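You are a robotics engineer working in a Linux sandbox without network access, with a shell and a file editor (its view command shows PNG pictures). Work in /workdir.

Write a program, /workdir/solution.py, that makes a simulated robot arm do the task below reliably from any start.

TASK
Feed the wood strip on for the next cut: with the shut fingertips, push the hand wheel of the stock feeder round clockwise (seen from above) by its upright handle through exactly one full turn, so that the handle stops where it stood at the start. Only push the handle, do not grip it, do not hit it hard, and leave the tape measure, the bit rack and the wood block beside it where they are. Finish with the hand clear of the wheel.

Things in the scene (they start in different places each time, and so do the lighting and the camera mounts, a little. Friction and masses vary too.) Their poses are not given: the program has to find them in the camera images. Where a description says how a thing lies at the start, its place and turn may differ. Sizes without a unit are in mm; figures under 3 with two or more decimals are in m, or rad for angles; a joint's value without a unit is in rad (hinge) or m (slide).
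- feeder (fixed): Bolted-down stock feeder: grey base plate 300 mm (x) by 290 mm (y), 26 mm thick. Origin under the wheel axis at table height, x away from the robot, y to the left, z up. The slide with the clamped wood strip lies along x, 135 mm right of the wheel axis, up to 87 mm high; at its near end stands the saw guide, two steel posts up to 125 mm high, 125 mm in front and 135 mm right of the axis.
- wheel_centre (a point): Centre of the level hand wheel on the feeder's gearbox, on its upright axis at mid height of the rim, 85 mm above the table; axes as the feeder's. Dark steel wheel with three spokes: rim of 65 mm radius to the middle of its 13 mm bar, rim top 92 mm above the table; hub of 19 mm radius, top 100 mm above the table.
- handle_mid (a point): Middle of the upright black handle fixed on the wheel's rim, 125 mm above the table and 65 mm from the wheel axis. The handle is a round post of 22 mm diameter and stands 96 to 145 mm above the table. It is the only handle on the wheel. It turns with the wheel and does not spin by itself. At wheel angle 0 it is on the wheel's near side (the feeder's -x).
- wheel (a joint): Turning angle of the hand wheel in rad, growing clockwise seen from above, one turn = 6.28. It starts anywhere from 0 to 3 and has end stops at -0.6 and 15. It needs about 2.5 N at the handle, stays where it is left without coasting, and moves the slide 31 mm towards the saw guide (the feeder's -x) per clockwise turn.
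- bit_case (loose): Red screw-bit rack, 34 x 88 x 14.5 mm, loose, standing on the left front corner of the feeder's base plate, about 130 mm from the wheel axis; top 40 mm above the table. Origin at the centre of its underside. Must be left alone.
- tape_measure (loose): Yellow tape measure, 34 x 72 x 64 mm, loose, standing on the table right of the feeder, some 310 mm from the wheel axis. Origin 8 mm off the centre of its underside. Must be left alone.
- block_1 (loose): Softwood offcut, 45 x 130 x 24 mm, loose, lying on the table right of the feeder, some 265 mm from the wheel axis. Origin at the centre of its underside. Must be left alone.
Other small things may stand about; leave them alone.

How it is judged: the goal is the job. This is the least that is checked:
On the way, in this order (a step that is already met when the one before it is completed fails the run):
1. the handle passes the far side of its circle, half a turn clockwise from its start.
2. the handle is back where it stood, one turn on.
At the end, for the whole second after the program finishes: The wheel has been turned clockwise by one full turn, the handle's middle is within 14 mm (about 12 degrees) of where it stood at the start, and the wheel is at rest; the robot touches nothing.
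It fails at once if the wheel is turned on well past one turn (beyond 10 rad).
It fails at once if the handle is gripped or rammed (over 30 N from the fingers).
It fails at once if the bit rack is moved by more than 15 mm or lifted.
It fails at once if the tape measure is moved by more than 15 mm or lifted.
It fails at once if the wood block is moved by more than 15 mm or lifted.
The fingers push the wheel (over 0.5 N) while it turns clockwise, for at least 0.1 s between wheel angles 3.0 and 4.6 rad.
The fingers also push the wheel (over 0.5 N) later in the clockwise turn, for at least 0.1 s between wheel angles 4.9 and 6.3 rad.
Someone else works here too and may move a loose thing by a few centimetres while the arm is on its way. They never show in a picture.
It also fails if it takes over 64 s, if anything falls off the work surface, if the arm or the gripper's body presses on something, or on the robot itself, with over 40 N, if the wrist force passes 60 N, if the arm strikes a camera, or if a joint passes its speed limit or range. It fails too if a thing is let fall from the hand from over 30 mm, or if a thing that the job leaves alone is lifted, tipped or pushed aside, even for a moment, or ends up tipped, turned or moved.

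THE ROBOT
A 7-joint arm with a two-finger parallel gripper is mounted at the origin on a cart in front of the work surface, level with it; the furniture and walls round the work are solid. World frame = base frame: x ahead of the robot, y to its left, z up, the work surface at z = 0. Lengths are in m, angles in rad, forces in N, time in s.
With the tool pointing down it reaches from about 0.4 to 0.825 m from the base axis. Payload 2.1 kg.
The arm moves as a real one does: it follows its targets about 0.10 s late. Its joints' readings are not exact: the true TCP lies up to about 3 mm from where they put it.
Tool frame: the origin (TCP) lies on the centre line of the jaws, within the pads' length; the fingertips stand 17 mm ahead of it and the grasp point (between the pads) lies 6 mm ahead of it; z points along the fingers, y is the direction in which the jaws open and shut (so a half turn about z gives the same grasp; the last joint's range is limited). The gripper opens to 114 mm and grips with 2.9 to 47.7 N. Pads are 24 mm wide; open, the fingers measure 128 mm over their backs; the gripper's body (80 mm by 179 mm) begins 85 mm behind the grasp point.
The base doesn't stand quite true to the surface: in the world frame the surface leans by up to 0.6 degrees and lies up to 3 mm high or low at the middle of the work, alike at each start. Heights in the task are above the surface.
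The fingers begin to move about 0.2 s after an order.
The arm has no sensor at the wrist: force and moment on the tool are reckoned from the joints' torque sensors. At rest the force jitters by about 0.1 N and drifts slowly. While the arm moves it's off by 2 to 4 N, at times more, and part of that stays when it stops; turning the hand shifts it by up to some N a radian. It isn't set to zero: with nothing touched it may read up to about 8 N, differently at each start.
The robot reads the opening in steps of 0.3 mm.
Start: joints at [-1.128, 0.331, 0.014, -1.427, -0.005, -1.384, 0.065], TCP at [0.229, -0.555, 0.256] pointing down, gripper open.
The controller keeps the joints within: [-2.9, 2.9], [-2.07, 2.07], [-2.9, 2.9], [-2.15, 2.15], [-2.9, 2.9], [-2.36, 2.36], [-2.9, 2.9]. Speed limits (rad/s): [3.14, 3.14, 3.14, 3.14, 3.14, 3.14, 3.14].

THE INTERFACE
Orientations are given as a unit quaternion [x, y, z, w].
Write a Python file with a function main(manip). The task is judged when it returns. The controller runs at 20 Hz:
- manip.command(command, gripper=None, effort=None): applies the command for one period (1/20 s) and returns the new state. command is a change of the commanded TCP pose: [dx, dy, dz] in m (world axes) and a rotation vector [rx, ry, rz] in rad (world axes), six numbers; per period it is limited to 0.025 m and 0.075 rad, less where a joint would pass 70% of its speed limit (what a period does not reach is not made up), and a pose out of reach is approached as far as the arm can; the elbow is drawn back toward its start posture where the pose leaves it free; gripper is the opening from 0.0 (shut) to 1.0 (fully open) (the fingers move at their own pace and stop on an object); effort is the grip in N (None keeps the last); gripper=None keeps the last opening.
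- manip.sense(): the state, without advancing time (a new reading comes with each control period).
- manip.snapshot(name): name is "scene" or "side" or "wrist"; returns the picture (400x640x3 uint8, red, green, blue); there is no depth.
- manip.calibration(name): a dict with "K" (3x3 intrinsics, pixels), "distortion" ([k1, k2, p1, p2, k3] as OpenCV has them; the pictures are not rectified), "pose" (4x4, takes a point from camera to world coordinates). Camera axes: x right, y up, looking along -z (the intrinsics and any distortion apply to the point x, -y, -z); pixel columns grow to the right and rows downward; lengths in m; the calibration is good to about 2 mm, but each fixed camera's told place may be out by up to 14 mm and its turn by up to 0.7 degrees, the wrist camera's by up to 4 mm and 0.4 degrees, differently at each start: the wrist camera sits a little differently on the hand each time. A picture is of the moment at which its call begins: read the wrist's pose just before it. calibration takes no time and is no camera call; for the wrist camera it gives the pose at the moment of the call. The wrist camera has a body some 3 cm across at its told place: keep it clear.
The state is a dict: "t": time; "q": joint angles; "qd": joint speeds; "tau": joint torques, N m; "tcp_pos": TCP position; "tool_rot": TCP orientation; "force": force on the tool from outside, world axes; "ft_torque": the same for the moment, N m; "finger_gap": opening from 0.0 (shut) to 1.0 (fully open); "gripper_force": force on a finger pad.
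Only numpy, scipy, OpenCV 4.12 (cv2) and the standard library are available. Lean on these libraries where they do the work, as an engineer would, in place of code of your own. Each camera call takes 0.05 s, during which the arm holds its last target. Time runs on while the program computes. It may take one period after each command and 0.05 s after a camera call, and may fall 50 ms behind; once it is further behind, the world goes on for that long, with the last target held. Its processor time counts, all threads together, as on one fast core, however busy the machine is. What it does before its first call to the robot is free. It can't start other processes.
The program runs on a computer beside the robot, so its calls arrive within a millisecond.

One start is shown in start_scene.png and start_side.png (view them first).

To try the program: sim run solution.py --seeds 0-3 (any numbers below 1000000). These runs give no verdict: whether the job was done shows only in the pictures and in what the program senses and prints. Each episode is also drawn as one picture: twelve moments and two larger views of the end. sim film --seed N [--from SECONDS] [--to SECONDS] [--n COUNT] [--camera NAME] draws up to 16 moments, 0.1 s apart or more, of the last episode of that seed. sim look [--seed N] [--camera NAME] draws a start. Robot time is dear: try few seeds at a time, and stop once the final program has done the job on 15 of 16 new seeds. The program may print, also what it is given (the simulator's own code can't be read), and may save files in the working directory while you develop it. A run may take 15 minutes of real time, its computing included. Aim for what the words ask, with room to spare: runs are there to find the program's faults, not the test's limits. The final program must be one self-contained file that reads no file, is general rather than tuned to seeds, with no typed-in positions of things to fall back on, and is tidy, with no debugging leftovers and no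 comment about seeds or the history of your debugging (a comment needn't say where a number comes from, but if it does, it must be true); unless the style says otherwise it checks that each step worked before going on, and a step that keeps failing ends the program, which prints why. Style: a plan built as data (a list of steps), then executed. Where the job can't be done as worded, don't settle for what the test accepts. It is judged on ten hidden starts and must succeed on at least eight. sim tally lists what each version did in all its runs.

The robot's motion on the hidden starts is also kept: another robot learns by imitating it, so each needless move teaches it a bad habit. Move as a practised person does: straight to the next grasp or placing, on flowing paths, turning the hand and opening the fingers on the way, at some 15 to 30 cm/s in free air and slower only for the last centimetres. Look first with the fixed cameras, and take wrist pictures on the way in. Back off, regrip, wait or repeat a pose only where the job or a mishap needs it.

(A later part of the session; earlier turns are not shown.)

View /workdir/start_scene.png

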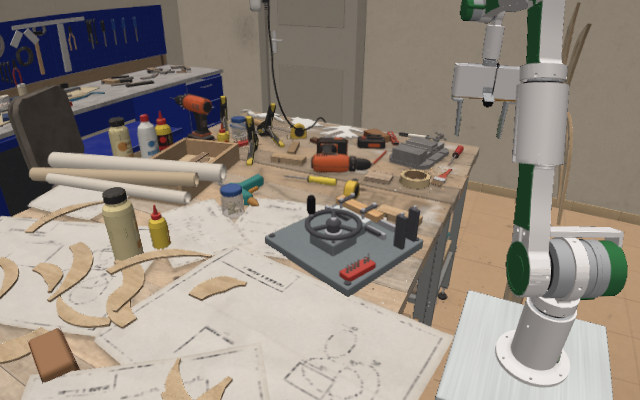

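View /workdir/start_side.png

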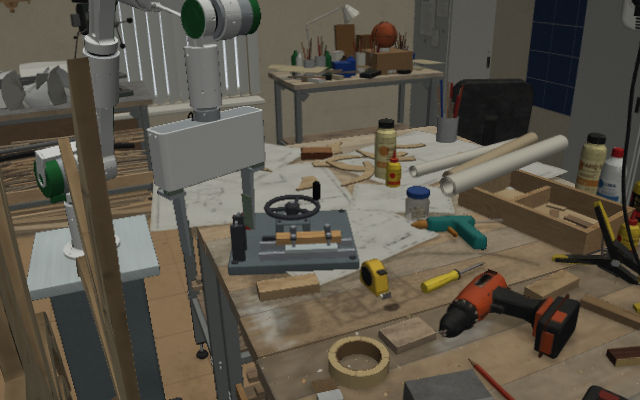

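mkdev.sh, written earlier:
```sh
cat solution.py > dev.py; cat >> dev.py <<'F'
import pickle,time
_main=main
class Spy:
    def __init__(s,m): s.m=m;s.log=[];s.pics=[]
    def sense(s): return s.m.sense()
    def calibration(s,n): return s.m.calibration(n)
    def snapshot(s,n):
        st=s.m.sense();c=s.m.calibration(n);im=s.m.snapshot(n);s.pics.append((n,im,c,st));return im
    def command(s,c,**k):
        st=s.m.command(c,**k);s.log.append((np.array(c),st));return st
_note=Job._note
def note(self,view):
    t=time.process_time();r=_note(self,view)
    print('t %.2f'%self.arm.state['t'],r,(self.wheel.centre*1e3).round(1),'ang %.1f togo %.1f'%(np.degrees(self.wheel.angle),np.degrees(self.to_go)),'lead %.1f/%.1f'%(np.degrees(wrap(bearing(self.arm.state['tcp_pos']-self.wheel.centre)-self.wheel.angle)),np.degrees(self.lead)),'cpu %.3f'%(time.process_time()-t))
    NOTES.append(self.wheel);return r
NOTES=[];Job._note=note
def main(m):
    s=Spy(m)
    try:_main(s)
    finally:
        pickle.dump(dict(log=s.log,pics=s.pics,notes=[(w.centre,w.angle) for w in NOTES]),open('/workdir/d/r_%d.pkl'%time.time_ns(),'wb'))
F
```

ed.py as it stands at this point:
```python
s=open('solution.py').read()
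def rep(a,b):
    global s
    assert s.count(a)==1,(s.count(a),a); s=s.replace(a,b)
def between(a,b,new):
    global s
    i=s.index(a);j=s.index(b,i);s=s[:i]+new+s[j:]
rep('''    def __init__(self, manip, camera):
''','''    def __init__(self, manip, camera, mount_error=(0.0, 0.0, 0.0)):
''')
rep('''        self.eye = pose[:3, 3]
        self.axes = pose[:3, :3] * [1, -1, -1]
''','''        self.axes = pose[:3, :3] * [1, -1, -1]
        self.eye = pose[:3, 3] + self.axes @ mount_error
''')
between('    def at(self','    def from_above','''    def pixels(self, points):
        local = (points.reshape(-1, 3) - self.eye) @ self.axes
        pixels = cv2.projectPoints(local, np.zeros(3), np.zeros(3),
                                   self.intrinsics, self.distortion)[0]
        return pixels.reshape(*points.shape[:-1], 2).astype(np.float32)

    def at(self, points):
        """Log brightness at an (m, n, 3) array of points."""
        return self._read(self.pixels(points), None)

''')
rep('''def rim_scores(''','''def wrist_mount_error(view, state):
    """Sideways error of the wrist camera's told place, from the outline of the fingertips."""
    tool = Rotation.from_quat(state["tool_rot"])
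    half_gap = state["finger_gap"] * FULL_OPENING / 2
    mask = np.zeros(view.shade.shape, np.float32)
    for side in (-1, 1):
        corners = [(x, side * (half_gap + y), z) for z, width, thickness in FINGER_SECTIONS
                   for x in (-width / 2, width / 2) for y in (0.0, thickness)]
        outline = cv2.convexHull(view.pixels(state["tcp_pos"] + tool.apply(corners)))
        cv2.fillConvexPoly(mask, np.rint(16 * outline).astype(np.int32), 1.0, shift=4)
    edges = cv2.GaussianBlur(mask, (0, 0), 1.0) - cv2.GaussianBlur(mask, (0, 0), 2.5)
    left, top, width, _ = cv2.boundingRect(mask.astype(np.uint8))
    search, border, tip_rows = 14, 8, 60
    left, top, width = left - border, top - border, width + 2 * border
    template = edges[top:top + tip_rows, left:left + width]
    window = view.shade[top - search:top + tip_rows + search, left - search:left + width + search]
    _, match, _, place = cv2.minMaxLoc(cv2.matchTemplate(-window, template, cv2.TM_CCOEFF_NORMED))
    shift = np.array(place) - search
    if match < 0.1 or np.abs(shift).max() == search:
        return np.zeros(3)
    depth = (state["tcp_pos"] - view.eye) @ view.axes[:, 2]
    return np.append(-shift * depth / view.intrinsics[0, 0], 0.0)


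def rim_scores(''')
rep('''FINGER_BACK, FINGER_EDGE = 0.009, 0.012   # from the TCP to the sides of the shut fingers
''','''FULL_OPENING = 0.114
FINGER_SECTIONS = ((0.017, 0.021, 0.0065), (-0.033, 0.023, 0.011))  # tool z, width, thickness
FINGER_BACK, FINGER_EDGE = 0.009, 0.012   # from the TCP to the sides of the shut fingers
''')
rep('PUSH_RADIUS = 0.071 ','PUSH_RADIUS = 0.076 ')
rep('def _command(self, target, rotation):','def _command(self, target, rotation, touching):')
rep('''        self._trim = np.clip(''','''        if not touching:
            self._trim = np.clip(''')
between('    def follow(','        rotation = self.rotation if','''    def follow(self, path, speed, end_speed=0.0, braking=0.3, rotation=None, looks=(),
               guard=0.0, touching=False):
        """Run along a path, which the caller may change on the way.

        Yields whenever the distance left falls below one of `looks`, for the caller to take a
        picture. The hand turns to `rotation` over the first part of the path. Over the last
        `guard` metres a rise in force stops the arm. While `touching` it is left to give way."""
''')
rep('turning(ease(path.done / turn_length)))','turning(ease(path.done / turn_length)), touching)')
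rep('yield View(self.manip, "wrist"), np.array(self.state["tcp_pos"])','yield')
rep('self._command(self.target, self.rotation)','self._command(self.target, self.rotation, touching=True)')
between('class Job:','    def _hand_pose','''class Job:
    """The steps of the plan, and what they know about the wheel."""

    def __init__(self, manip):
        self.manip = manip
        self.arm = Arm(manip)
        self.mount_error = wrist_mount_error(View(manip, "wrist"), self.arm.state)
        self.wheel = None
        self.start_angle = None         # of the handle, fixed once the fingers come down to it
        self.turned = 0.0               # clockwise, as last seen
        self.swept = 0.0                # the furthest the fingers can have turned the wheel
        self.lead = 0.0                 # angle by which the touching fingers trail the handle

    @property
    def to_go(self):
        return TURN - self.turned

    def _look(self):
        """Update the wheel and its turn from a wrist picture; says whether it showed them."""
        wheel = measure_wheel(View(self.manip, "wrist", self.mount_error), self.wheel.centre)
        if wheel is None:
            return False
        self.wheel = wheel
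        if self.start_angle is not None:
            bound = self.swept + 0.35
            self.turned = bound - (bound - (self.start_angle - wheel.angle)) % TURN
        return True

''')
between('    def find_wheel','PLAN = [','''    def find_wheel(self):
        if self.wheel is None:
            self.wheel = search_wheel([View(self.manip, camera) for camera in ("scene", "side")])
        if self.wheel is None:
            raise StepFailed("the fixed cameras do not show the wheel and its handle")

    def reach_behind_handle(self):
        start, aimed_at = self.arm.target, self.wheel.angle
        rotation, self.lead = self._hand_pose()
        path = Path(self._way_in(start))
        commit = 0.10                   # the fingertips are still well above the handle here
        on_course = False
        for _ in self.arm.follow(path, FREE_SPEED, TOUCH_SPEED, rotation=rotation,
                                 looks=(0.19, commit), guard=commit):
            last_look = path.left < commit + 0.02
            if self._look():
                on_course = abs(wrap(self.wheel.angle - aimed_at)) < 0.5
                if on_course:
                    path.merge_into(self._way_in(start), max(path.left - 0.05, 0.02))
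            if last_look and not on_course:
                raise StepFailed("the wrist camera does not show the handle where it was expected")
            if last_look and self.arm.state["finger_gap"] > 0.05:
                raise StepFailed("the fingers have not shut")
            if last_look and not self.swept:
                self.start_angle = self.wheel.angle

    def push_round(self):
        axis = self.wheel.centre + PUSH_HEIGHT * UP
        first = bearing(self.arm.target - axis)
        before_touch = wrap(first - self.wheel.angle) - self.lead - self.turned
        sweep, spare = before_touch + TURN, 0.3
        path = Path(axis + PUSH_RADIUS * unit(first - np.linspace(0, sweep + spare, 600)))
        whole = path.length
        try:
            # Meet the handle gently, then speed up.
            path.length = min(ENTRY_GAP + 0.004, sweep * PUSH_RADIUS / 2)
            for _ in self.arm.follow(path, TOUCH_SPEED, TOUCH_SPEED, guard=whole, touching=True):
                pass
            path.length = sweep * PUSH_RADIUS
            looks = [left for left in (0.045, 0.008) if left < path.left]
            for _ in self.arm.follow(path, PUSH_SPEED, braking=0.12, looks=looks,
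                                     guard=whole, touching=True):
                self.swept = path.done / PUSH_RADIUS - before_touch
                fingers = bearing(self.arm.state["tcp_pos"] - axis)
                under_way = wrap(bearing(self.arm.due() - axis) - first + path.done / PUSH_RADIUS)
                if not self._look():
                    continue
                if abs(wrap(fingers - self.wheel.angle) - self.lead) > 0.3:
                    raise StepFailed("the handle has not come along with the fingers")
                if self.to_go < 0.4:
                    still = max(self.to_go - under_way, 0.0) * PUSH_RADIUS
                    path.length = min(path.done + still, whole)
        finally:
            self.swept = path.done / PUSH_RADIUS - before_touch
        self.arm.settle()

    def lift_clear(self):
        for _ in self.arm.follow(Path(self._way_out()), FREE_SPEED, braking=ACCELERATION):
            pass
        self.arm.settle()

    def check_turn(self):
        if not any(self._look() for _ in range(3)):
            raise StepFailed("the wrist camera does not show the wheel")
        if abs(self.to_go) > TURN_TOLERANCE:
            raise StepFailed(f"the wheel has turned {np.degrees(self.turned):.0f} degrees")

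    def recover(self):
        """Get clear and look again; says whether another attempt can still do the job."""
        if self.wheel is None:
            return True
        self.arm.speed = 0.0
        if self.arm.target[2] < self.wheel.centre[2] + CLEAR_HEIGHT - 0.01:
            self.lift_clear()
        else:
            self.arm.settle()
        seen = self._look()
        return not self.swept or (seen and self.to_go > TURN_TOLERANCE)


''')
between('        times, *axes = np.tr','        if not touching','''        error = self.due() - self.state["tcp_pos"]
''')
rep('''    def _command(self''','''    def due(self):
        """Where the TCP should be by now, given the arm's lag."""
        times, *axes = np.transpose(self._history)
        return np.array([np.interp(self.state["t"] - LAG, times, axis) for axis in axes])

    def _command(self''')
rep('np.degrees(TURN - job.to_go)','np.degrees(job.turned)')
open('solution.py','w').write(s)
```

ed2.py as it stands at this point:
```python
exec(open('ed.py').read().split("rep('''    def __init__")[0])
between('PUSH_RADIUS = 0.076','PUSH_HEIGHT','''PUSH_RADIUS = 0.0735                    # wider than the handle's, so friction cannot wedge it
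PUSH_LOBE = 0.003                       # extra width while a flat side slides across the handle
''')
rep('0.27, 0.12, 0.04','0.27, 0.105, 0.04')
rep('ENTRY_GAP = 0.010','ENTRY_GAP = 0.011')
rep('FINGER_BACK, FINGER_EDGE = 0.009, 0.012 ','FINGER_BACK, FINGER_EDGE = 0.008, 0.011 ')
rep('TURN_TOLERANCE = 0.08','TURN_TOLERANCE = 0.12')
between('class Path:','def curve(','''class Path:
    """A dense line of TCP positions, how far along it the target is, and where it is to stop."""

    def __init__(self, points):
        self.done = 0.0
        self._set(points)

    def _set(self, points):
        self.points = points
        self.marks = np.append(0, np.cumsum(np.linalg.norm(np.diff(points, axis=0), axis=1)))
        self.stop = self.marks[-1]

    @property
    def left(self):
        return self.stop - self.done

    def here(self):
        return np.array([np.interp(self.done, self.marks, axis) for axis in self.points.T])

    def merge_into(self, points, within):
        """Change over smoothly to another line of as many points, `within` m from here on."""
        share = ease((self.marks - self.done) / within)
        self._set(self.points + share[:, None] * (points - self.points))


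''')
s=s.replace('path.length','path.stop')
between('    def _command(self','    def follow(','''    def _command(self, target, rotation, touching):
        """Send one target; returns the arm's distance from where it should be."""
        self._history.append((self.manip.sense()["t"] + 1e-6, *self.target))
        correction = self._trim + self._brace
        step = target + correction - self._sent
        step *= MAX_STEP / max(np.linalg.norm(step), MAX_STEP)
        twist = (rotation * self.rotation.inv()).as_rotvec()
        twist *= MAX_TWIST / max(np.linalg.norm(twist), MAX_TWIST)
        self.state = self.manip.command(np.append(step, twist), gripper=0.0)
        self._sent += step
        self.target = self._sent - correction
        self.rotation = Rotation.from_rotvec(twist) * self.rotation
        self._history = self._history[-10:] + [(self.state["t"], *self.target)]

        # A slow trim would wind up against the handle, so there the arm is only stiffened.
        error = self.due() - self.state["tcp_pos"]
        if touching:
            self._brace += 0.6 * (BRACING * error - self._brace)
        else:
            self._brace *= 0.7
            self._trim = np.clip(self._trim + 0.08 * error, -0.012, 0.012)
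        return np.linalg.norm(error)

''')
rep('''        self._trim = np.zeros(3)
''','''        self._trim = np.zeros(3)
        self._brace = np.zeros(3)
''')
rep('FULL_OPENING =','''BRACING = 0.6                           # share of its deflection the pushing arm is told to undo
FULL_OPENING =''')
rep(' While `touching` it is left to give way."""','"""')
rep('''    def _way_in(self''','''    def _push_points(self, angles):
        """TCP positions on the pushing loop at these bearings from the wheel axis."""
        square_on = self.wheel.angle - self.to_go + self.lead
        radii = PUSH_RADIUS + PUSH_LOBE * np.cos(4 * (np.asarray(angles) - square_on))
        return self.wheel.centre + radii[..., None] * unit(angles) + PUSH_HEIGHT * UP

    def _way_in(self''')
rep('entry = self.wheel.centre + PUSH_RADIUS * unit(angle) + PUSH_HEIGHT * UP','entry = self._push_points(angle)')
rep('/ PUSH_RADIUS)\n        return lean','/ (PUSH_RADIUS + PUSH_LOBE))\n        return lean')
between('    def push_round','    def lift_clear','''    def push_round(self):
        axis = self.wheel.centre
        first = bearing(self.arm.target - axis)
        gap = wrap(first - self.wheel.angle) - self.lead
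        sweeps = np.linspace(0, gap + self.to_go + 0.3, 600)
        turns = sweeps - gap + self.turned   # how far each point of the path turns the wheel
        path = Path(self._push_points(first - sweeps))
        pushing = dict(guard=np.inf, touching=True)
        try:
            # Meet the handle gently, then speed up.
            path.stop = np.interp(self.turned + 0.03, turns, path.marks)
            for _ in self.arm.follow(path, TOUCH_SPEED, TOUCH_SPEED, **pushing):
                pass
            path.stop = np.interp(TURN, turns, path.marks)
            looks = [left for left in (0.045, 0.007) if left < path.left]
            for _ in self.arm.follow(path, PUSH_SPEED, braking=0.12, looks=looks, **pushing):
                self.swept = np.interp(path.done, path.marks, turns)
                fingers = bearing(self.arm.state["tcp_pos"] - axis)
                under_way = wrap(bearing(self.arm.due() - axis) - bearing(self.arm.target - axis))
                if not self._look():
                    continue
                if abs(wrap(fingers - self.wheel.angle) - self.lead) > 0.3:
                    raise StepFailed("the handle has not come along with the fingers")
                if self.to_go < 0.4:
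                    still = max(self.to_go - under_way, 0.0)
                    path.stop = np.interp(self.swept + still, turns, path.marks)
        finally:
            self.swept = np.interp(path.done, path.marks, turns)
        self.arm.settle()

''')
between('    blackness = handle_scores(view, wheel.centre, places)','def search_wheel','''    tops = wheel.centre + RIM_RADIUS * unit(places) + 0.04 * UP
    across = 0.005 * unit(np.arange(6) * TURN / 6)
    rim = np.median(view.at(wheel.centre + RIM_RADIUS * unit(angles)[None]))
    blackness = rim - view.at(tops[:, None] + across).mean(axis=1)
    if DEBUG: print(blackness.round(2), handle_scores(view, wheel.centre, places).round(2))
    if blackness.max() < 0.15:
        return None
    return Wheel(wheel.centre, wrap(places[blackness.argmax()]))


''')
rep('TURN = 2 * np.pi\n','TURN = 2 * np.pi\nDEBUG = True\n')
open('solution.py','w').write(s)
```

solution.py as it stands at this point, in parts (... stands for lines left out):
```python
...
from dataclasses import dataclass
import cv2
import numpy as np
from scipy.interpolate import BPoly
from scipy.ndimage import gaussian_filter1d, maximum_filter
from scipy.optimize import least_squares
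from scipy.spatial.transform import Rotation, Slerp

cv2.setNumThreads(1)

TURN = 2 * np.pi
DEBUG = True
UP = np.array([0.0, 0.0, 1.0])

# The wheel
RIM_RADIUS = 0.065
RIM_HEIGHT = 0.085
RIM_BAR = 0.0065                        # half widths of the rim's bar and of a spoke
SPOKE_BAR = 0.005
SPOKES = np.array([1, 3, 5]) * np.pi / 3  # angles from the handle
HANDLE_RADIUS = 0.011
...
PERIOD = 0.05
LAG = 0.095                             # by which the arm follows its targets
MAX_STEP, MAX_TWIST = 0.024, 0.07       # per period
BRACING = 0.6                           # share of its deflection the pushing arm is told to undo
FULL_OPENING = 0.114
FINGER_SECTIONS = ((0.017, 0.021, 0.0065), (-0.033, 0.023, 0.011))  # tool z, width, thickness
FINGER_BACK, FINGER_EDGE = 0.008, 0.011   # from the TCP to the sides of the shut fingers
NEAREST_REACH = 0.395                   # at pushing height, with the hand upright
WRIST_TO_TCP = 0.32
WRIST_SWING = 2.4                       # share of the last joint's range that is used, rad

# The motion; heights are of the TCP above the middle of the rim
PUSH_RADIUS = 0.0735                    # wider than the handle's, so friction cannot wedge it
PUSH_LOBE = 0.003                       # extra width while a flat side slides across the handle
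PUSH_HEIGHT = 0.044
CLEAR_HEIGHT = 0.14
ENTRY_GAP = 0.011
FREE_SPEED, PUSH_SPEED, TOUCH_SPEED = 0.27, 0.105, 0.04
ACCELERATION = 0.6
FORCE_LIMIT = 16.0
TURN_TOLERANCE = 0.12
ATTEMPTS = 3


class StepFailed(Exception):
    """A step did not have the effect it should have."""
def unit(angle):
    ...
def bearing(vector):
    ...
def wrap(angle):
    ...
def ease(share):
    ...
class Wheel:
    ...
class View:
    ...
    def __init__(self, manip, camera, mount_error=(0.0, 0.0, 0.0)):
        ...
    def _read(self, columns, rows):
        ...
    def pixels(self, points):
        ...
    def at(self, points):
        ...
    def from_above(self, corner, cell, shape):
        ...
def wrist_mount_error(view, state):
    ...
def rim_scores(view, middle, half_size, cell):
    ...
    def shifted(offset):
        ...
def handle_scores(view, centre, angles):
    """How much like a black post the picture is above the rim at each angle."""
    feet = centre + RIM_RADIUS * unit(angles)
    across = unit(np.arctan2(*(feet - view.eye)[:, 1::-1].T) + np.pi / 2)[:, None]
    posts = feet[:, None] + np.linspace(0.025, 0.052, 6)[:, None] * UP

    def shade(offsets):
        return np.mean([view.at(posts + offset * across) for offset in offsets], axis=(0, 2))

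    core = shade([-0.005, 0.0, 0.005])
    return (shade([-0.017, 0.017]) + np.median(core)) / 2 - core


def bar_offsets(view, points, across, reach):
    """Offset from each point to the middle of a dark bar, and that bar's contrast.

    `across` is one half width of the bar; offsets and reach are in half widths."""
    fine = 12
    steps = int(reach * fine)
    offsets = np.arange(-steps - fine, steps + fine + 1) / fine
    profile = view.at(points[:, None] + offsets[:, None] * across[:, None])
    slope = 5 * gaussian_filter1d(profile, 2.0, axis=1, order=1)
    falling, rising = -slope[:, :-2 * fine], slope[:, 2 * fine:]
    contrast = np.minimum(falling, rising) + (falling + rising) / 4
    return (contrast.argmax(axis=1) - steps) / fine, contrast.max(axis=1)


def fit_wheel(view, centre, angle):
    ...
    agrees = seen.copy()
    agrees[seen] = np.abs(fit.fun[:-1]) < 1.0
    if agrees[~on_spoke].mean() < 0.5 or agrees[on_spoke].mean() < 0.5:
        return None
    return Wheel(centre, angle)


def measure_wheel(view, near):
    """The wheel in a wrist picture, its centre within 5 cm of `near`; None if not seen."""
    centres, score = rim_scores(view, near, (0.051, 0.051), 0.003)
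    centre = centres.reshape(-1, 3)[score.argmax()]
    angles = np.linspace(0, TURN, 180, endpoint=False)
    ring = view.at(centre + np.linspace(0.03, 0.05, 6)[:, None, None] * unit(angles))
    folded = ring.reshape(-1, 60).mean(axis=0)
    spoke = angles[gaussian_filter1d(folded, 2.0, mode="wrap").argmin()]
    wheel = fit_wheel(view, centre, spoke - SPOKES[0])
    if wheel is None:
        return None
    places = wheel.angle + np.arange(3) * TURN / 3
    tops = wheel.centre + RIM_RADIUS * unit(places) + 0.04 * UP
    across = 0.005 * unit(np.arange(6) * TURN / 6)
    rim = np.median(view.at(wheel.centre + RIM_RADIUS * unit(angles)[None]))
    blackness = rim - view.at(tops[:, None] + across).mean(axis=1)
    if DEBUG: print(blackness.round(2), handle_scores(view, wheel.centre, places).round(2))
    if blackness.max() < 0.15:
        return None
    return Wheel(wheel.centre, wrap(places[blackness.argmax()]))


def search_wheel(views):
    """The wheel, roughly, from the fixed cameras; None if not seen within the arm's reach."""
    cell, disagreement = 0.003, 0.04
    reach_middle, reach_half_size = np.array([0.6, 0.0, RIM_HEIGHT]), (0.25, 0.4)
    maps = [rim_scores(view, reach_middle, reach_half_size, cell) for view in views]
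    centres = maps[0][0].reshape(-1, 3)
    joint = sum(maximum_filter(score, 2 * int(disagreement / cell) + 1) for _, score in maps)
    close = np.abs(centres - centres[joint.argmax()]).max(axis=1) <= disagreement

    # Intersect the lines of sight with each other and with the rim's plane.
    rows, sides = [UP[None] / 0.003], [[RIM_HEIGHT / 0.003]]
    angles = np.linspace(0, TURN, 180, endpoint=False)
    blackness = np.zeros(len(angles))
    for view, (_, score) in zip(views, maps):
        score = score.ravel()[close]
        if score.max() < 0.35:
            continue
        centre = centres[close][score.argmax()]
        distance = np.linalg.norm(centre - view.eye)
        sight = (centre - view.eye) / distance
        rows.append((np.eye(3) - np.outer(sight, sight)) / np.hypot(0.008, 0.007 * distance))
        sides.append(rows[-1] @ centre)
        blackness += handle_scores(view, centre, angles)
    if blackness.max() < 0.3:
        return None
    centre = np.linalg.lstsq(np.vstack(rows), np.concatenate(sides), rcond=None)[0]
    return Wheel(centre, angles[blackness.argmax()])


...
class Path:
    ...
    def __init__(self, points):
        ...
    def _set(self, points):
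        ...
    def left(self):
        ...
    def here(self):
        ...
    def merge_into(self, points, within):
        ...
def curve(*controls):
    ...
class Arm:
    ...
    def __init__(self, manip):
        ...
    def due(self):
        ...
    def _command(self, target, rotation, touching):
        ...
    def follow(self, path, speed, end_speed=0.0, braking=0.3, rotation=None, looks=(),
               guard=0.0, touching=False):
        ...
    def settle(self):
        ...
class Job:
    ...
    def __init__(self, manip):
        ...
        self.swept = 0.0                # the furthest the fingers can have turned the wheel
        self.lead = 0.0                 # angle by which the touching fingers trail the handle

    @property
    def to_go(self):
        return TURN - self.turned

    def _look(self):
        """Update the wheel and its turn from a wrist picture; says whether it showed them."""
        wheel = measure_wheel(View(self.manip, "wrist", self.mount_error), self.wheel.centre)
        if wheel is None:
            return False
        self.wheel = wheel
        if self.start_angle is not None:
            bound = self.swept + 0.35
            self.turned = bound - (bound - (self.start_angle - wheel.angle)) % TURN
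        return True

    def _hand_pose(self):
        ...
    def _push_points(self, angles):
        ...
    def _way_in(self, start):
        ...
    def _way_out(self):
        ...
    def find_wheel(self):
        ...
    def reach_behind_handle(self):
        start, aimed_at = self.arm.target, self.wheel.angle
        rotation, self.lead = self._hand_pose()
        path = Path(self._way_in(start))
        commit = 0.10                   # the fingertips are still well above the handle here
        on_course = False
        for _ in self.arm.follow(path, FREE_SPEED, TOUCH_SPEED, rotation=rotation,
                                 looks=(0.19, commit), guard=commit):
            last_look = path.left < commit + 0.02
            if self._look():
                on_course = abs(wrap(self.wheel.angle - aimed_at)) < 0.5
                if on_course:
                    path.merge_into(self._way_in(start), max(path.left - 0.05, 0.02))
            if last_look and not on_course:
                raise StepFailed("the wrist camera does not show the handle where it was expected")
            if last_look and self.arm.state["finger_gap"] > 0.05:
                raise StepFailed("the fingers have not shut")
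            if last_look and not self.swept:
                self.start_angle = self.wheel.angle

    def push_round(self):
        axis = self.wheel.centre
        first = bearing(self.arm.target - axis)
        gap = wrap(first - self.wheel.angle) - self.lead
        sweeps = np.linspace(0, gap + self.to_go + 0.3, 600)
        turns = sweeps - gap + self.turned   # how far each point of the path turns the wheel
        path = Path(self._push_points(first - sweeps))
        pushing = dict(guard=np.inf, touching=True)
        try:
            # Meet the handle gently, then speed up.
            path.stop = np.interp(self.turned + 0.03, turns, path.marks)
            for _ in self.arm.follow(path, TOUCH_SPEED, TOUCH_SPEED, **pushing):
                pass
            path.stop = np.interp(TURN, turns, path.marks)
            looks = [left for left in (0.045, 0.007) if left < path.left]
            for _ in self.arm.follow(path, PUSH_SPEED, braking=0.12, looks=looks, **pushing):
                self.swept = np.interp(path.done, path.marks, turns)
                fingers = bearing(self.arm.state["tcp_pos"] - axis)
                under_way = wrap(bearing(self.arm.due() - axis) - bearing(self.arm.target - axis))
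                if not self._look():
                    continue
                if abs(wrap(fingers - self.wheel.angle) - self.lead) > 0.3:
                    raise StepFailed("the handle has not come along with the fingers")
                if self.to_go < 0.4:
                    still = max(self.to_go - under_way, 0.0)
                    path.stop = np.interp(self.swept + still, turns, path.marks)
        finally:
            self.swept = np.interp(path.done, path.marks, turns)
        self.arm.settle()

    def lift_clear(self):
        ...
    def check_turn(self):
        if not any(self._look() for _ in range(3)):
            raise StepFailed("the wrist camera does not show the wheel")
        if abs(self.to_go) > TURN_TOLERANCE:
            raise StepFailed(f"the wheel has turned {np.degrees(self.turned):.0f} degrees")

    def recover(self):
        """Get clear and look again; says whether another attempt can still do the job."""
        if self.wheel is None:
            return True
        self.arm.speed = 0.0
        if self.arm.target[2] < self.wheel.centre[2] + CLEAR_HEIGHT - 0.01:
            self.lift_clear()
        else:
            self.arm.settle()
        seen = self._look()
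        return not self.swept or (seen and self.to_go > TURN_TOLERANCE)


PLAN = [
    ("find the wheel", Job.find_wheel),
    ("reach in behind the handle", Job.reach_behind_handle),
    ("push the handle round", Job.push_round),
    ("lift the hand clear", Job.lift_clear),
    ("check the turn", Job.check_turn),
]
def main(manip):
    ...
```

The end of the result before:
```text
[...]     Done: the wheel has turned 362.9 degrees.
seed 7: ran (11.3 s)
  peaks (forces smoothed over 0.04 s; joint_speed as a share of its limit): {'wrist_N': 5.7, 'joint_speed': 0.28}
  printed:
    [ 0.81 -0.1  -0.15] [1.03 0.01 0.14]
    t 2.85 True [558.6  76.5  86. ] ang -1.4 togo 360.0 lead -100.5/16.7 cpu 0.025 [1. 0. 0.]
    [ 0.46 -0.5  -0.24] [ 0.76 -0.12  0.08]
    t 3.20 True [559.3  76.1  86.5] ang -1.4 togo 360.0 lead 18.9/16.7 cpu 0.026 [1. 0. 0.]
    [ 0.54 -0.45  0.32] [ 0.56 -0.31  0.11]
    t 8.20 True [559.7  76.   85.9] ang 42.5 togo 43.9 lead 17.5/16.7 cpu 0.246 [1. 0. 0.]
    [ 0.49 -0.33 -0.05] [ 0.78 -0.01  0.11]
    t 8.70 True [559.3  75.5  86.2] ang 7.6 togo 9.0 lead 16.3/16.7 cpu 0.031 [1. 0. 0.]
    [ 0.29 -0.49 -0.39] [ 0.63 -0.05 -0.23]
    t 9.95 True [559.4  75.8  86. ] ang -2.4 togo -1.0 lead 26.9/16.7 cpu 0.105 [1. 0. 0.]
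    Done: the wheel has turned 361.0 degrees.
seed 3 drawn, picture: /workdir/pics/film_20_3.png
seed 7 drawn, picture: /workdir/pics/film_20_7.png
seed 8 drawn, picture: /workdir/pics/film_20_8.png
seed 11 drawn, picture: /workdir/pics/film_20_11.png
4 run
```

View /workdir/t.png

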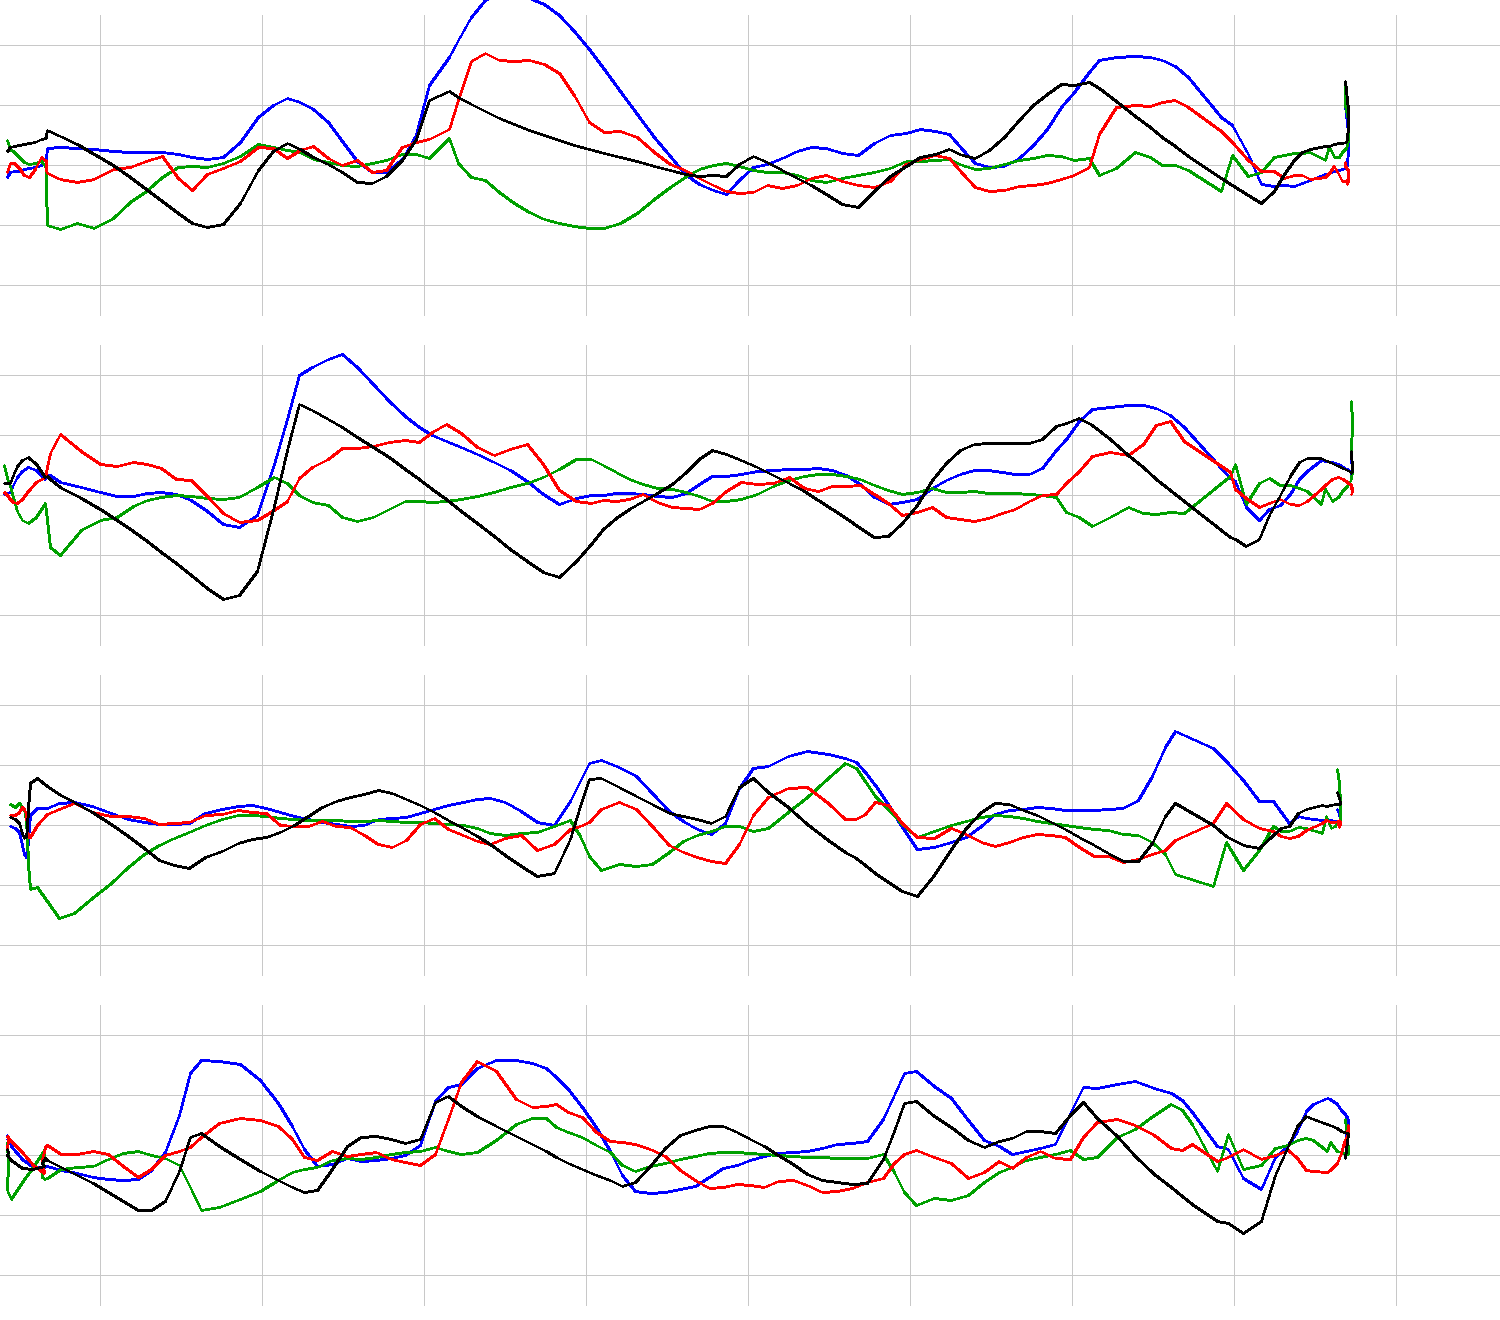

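```bash
cd /workdir; cat > ed3.py <<'E'
exec(open('ed.py').read().split("rep('''    def __init__")[0])
rep('DEBUG = True\n','')
between('    tops = wheel.centre','def search_wheel','''    blackness = handle_scores(view, wheel.centre, places)
    _, second, best = np.sort(blackness)
    if best < 0.25 or best - second < 0.15:
        return None
    return Wheel(wheel.centre, wrap(places[blackness.argmax()]))


''')
between('    core = shade(','def bar_offsets','''    rim = np.median(view.at(centre + RIM_RADIUS * unit(np.linspace(0, TURN, 60))[None]))
    return (shade([-0.017, 0.017]) + rim) / 2 - shade([-0.005, 0.0, 0.005])


''')
rep('"""How much like a black post the picture is above the rim at each angle."""','"""How much darker than its surroundings and the rim an upright post is, at each angle."""')
rep('PUSH_RADIUS = 0.0735 ','PUSH_RADIUS = 0.073  ')
rep('max(self.to_go - under_way, 0.0)','max(self.to_go - under_way - SPRING_ON, 0.0)')
rep('FORCE_LIMIT =','SPRING_ON = 0.025                       # turn added as the loaded arm relaxes at the stop, rad\nFORCE_LIMIT =')
open('solution.py','w').write(s)
E
python3 ed3.py; cat > t8.py <<'E'
src=open('solution.py').read().replace("    if best < 0.25","    print('%.2f/%.2f'%(best,second),end=':')\n    if best < 0.25").replace("    if blackness.max() < 0.3:","    print('C %.2f/%.2f'%(blackness.max(),blackness[np.cos(angles-angles[blackness.argmax()])<.85].max()),end=' ')\n    if blackness.max() < 0.3:")
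exec(src)
import pickle,glob,sys
class M:
    def __init__(s,im,c):s.i=im;s.c=c
    def calibration(s,n):return s.c
    def snapshot(s,n):return s.i
for f in sorted(glob.glob('d/[pqr]_*.pkl'),key=lambda f:f[4:])[-int(sys.argv[1]):]:
    D=pickle.load(open(f,'rb'))
    if 'pics' in D:
        D.update({p[0]:p[1:3] for p in D['pics'][:3]});D['w']=[p[1:] for p in D['pics'][2:] if p[0]=='wrist']
    w=search_wheel([View(M(*D[n]),n) for n in('scene','side')]);print(w.centre.round(3),np.degrees(w.angle).round(),end=' | ')
    for im,c,s in D.get('w',[]):
        m=measure_wheel(View(M(im,c),''),w.centre);print(m and '%.0f'%np.degrees(m.angle),end='  ')
    print(m and ((m.centre-w.centre)*1e3).round() if 'w' in D else '')
E
python3 t8.py 99
```

View /workdir/pics/film_20_7.png

```text
C 2.37/0.12 [ 0.518 -0.123  0.084] 16.0 | 
C 3.23/0.66 [ 0.502 -0.097  0.084] 2.0 | 
C 2.69/0.89 [ 0.587 -0.105  0.084] 134.0 | 
C 1.68/0.52 [ 0.448 -0.068  0.085] 12.0 | 
C 2.87/0.45 [ 0.534 -0.099  0.084] 170.0 | 
C 2.15/0.77 [ 0.603 -0.115  0.085] 168.0 | 
C 2.95/-0.36 [ 0.54  -0.041  0.085] 104.0 | 
C 1.63/0.18 [0.543 0.087 0.085] 356.0 | 
C 0.91/-0.00 [ 0.591 -0.162  0.085] 160.0 | 1.26/0.00:163  1.15/0.25:163  0.99/0.31:163  0.84/0.12:163  0.79/0.03:163  0.91/-0.06:163  [ 8. -8. -2.]
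C 0.57/-0.26 [ 0.511 -0.022  0.085] 164.0 | None  1.24/-0.19:165  1.00/0.01:165  0.91/0.11:165  0.85/0.23:165  1.04/0.30:165  [-9. 14.  1.]
C 1.96/-0.14 [ 0.522 -0.081  0.085] 76.0 | None  0.19/-0.02:None  0.98/0.01:75  0.93/-0.00:75  0.96/-0.08:75  1.06/-0.13:75  [ 9. -5. -2.]
C 2.09/0.39 [ 0.59  -0.175  0.084] 134.0 | 0.91/-0.21:138  0.53/-0.10:138  0.48/0.08:138  0.43/0.16:138  0.37/0.01:138  0.43/-0.07:138  [ 15. -11.   1.]
C 0.57/-0.26 [ 0.511 -0.022  0.085] 164.0 | 1.18/-0.18:165  0.88/0.17:165  0.04/-0.07:None  0.85/-0.15:-177  0.78/0.10:159  0.77/0.07:159  [-9. 14.  2.]
C 1.96/-0.14 [ 0.522 -0.081  0.085] 76.0 | 0.22/-0.07:None  1.22/0.03:75  0.99/-0.15:-156  0.99/-0.14:-156  0.97/-0.03:-156  -0.12/-0.21:None  0.97/-0.11:97  1.05/0.06:71  [ 7.  1. -2.]
C 0.53/-0.17 [ 0.51  -0.021  0.085] 164.0 | 1.14/-0.09:165  0.87/0.18:165  0.77/-0.18:-144  0.66/0.30:-176  0.69/-0.06:157  0.68/-0.03:157  [-8. 14.  2.]
C 1.96/-0.13 [ 0.522 -0.081  0.085] 76.0 | 1.05/-0.02:75  1.25/0.07:75  0.97/0.02:116  0.98/-0.24:85  1.00/0.01:73  [ 7.  1. -2.]
C 0.53/-0.17 [ 0.51  -0.021  0.085] 164.0 | 1.14/-0.10:165  0.87/0.17:165  0.79/0.04:-153  0.72/-0.21:174  0.71/0.02:163  [-8. 14.  1.]
C 2.68/0.90 [ 0.587 -0.105  0.084] 134.0 | 1.09/-0.23:135  0.87/0.18:135  0.71/0.04:177  0.67/-0.22:146  0.62/0.03:132  [-2.  3.  3.]
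C 1.62/0.18 [0.543 0.087 0.085] 356.0 | 1.00/0.11:-1  0.66/-0.02:-1  0.66/0.21:43  0.69/0.02:8  0.43/-0.24:-2  [ 17. -12.   1.]
C 1.96/-0.13 [ 0.522 -0.081  0.085] 76.0 | 1.04/-0.02:75  1.23/0.08:75  0.93/0.07:113  0.97/-0.23:84  1.00/0.00:73  [ 7.  1. -2.]
```

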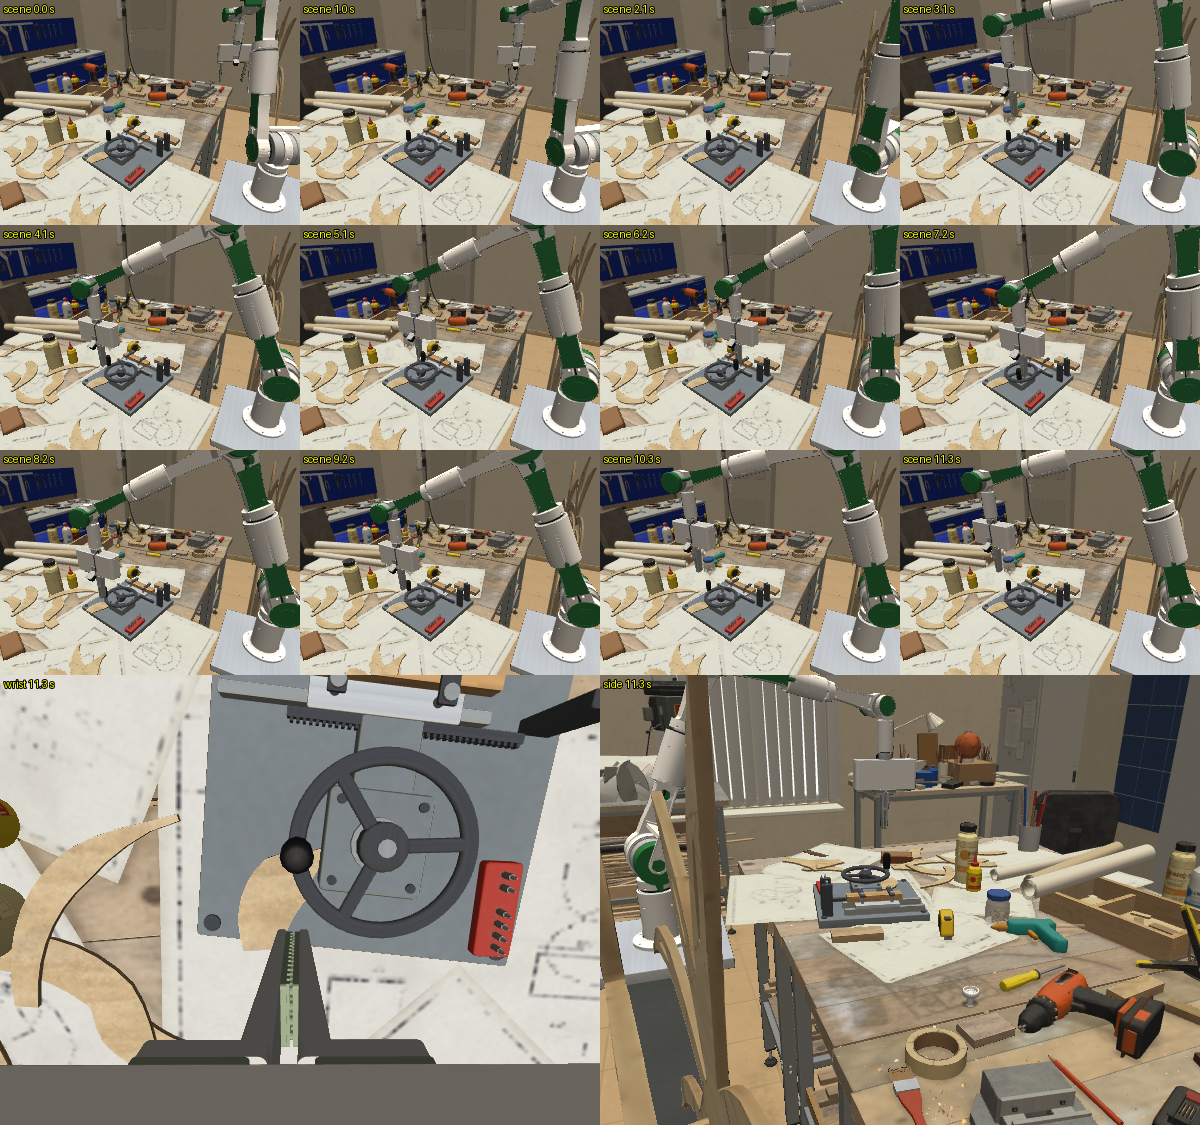

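```bash
cd /workdir; cat > ed4.py <<'E'
exec(open('ed.py').read().split("rep('''    def __init__")[0])
rep('''def measure_wheel(view, near):
    """The wheel in a wrist picture, its centre within 5 cm of `near`; None if not seen."""
    centres, score = rim_scores(view, near,''','''def measure_wheel(view, expected):
    """The wheel in a wrist picture, within 5 cm of where it is expected; None if not seen."""
    centres, score = rim_scores(view, expected.centre,''')
rep('''    places = wheel.angle + np.arange(3) * TURN / 3
    blackness = handle_scores(view, wheel.centre, places)
''','''
    # The spokes leave three places for the handle; a faint one must be where it is expected.
    places = wheel.angle + np.arange(3) * TURN / 3
    blackness = handle_scores(view, wheel.centre, places)
    blackness += 0.15 * (np.abs(wrap(places - expected.angle)) < 0.4)
''')
rep('blackness.max() < 0.3:','blackness.max() < 0.15:')
rep('''    def _look(self):''','''    def _look(self, expected_angle):''')
rep('''        wheel = measure_wheel(View(self.manip, "wrist", self.mount_error), self.wheel.centre)
''','''        view = View(self.manip, "wrist", self.mount_error)
        wheel = measure_wheel(view, Wheel(self.wheel.centre, expected_angle))
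''')
rep('            if self._look():','            if self._look(aimed_at):')
rep('''                fingers = bearing(self.arm.state["tcp_pos"] - axis)
''','''                ahead = bearing(self.arm.state["tcp_pos"] - axis) - self.lead
''')
rep('if not self._look():','if not self._look(ahead):')
rep('abs(wrap(fingers - self.wheel.angle) - self.lead) > 0.3','abs(wrap(ahead - self.wheel.angle)) > 0.3')
rep('any(self._look() for','any(self._look(self.start_angle) for')
rep('seen = self._look()','seen = self._look(self.wheel.angle)')
rep('''            bound = self.swept + 0.35
''','''            # A picture gives the angle but not the whole turns: the fingers' sweep bounds those.
            bound = self.swept + 0.35
''')
open('solution.py','w').write(s)
E
python3 ed4.py; sed -i 's/def note(self)/def note(self,a)/; s/_note(self);/_note(self,a);/' mkdev.sh; sh mkdev.sh
sed 's/^def main(m):/_pr=Job.push_round\ndef bad(self):\n    global PUSH_LOBE\n    _pp=self._push_points\n    if not self.swept: self._push_points=lambda a:_pp(a)+(.02*ease((a[0]-a-1.5)\/.6))[:,None]*unit(a)\n    try:_pr(self)\n    finally: self._push_points=_pp\nPLAN[2]=(PLAN[2][0],bad)\ndef main(m):/' dev.py > slip.py
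sim run slip.py --seeds 9;  sim run dev.py --seeds 1,2,4; python3 k.py 3 >/dev/null
python3 - <<'E'
import pickle,glob,numpy as np
for f in sorted(glob.glob('d/r_*.pkl'))[-3:]:
    L=pickle.load(open(f,'rb'))['log'];q=np.array([s['q'] for _,s in L]);print(q.min(0).round(2),q.max(0).round(2))
t=np.array([s['t'] for _,s in L]);P=np.array([s['tcp_pos'] for _,s in L]);print((np.linalg.norm(np.diff(P,axis=0),axis=1)/np.diff(t)*100).round().astype(int))
E
```

View /workdir/t.png

```text
seed 9: stopped at 1.90 s: the program stopped with an error, or used up its computing time (1.9 s, 0.05 s of it while the program computed)
  peaks (forces smoothed over 0.04 s; joint_speed as a share of its limit): {'wrist_N': 0.67, 'joint_speed': 0.14}
  printed:
    Traceback (most recent call last):
      File "/workdir/slip.py", line 586, in main
        try:_main(s)
            ~~~~~^^^
      File "/workdir/slip.py", line 551, in main
        step(job)
        ~~~~^^^^^
      File "/workdir/slip.py", line 472, in reach_behind_handle
        if self._look(aimed_at):
           ~~~~~~~~~~^^^^^^^^^^
      File "/workdir/slip.py", line 572, in note
        t=time.process_time();r=_note(self)
                                ~~~~~^^^^^^
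    TypeError: Job._look() missing 1 required positional argument: 'expected_angle'
seed 9 drawn, picture: /workdir/pics/film_21_9.png
1 run
seed 1: stopped at 2.10 s: the program stopped with an error, or used up its computing time (2.1 s, 0.3 s of it while the program computed)
  peaks (forces smoothed over 0.04 s; joint_speed as a share of its limit): {'wrist_N': 0.68, 'joint_speed': 0.14}
  printed:
    Traceback (most recent call last):
      File "/workdir/dev.py", line 578, in main
        try:_main(s)
            ~~~~~^^^
      File "/workdir/dev.py", line 551, in main
        step(job)
        ~~~~^^^^^
      File "/workdir/dev.py", line 472, in reach_behind_handle
        if self._look(aimed_at):
           ~~~~~~~~~~^^^^^^^^^^
      File "/workdir/dev.py", line 572, in note
        t=time.process_time();r=_note(self)
                                ~~~~~^^^^^^
    TypeError: Job._look() missing 1 required positional argument: 'expected_angle'
seed 2: stopped at 2.25 s: the program stopped with an error, or used up its computing time (2.25 s)
  peaks (forces smoothed over 0.04 s; joint_speed as a share of its limit): {'wrist_N': 0.67, 'joint_speed': 0.28}
  printed:
    Traceback (most recent call last):
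      File "/workdir/dev.py", line 578, in main
        try:_main(s)
            ~~~~~^^^
      File "/workdir/dev.py", line 551, in main
        step(job)
        ~~~~^^^^^
      File "/workdir/dev.py", line 472, in reach_behind_handle
        if self._look(aimed_at):
           ~~~~~~~~~~^^^^^^^^^^
      File "/workdir/dev.py", line 572, in note
        t=time.process_time();r=_note(self)
                                ~~~~~^^^^^^
    TypeError: Job._look() missing 1 required positional argument: 'expected_angle'
seed 4: stopped at 2.25 s: the program stopped with an error, or used up its computing time (2.25 s)
  peaks (forces smoothed over 0.04 s; joint_speed as a share of its limit): {'wrist_N': 0.68, 'joint_speed': 0.23}
  printed:
    Traceback (most recent call last):
      File "/workdir/dev.py", line 578, in main
        try:_main(s)
            ~~~~~^^^
      File "/workdir/dev.py", line 551, in main
        step(job)
        ~~~~^^^^^
      File "/workdir/dev.py", line 472, in reach_behind_handle
        if self._look(aimed_at):
           ~~~~~~~~~~^^^^^^^^^^
      File "/workdir/dev.py", line 572, in note
        t=time.process_time();r=_note(self)
                                ~~~~~^^^^^^
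    TypeError: Job._look() missing 1 required positional argument: 'expected_angle'
seed 1 drawn, picture: /workdir/pics/film_24_1.png
seed 2 drawn, picture: /workdir/pics/film_24_2.png
seed 4 drawn, picture: /workdir/pics/film_24_4.png
3 run
[-1.13  0.02  0.02 -1.78 -0.01 -1.38 -0.19] [-0.65  0.33  0.22 -1.43 -0.   -1.33  0.1 ]
[-1.13  0.1   0.02 -1.69 -0.04 -1.38  0.07] [-0.4   0.33  0.22 -1.43  0.   -1.35  1.42]
[-1.13  0.02  0.02 -1.78 -0.02 -1.38  0.07] [-0.41  0.33  0.26 -1.43  0.   -1.35  1.21]
[ 0  2  6 10 13 16 19 21 25 27 27 28 28 28 28 28 27 27 27 27 27 27 27 27
 27 27 27 27 27 27 27 27 27 27 27 27 27 27 27 27 27]
Traceback (most recent call last):
  File "/workdir/k.py", line 7, in <module>
    D=pickle.load(open(f,'rb'));c,a=D['notes'][1];L=D['log']
                                    ~~~~~~~~~~^^^
IndexError: list index out of range
```

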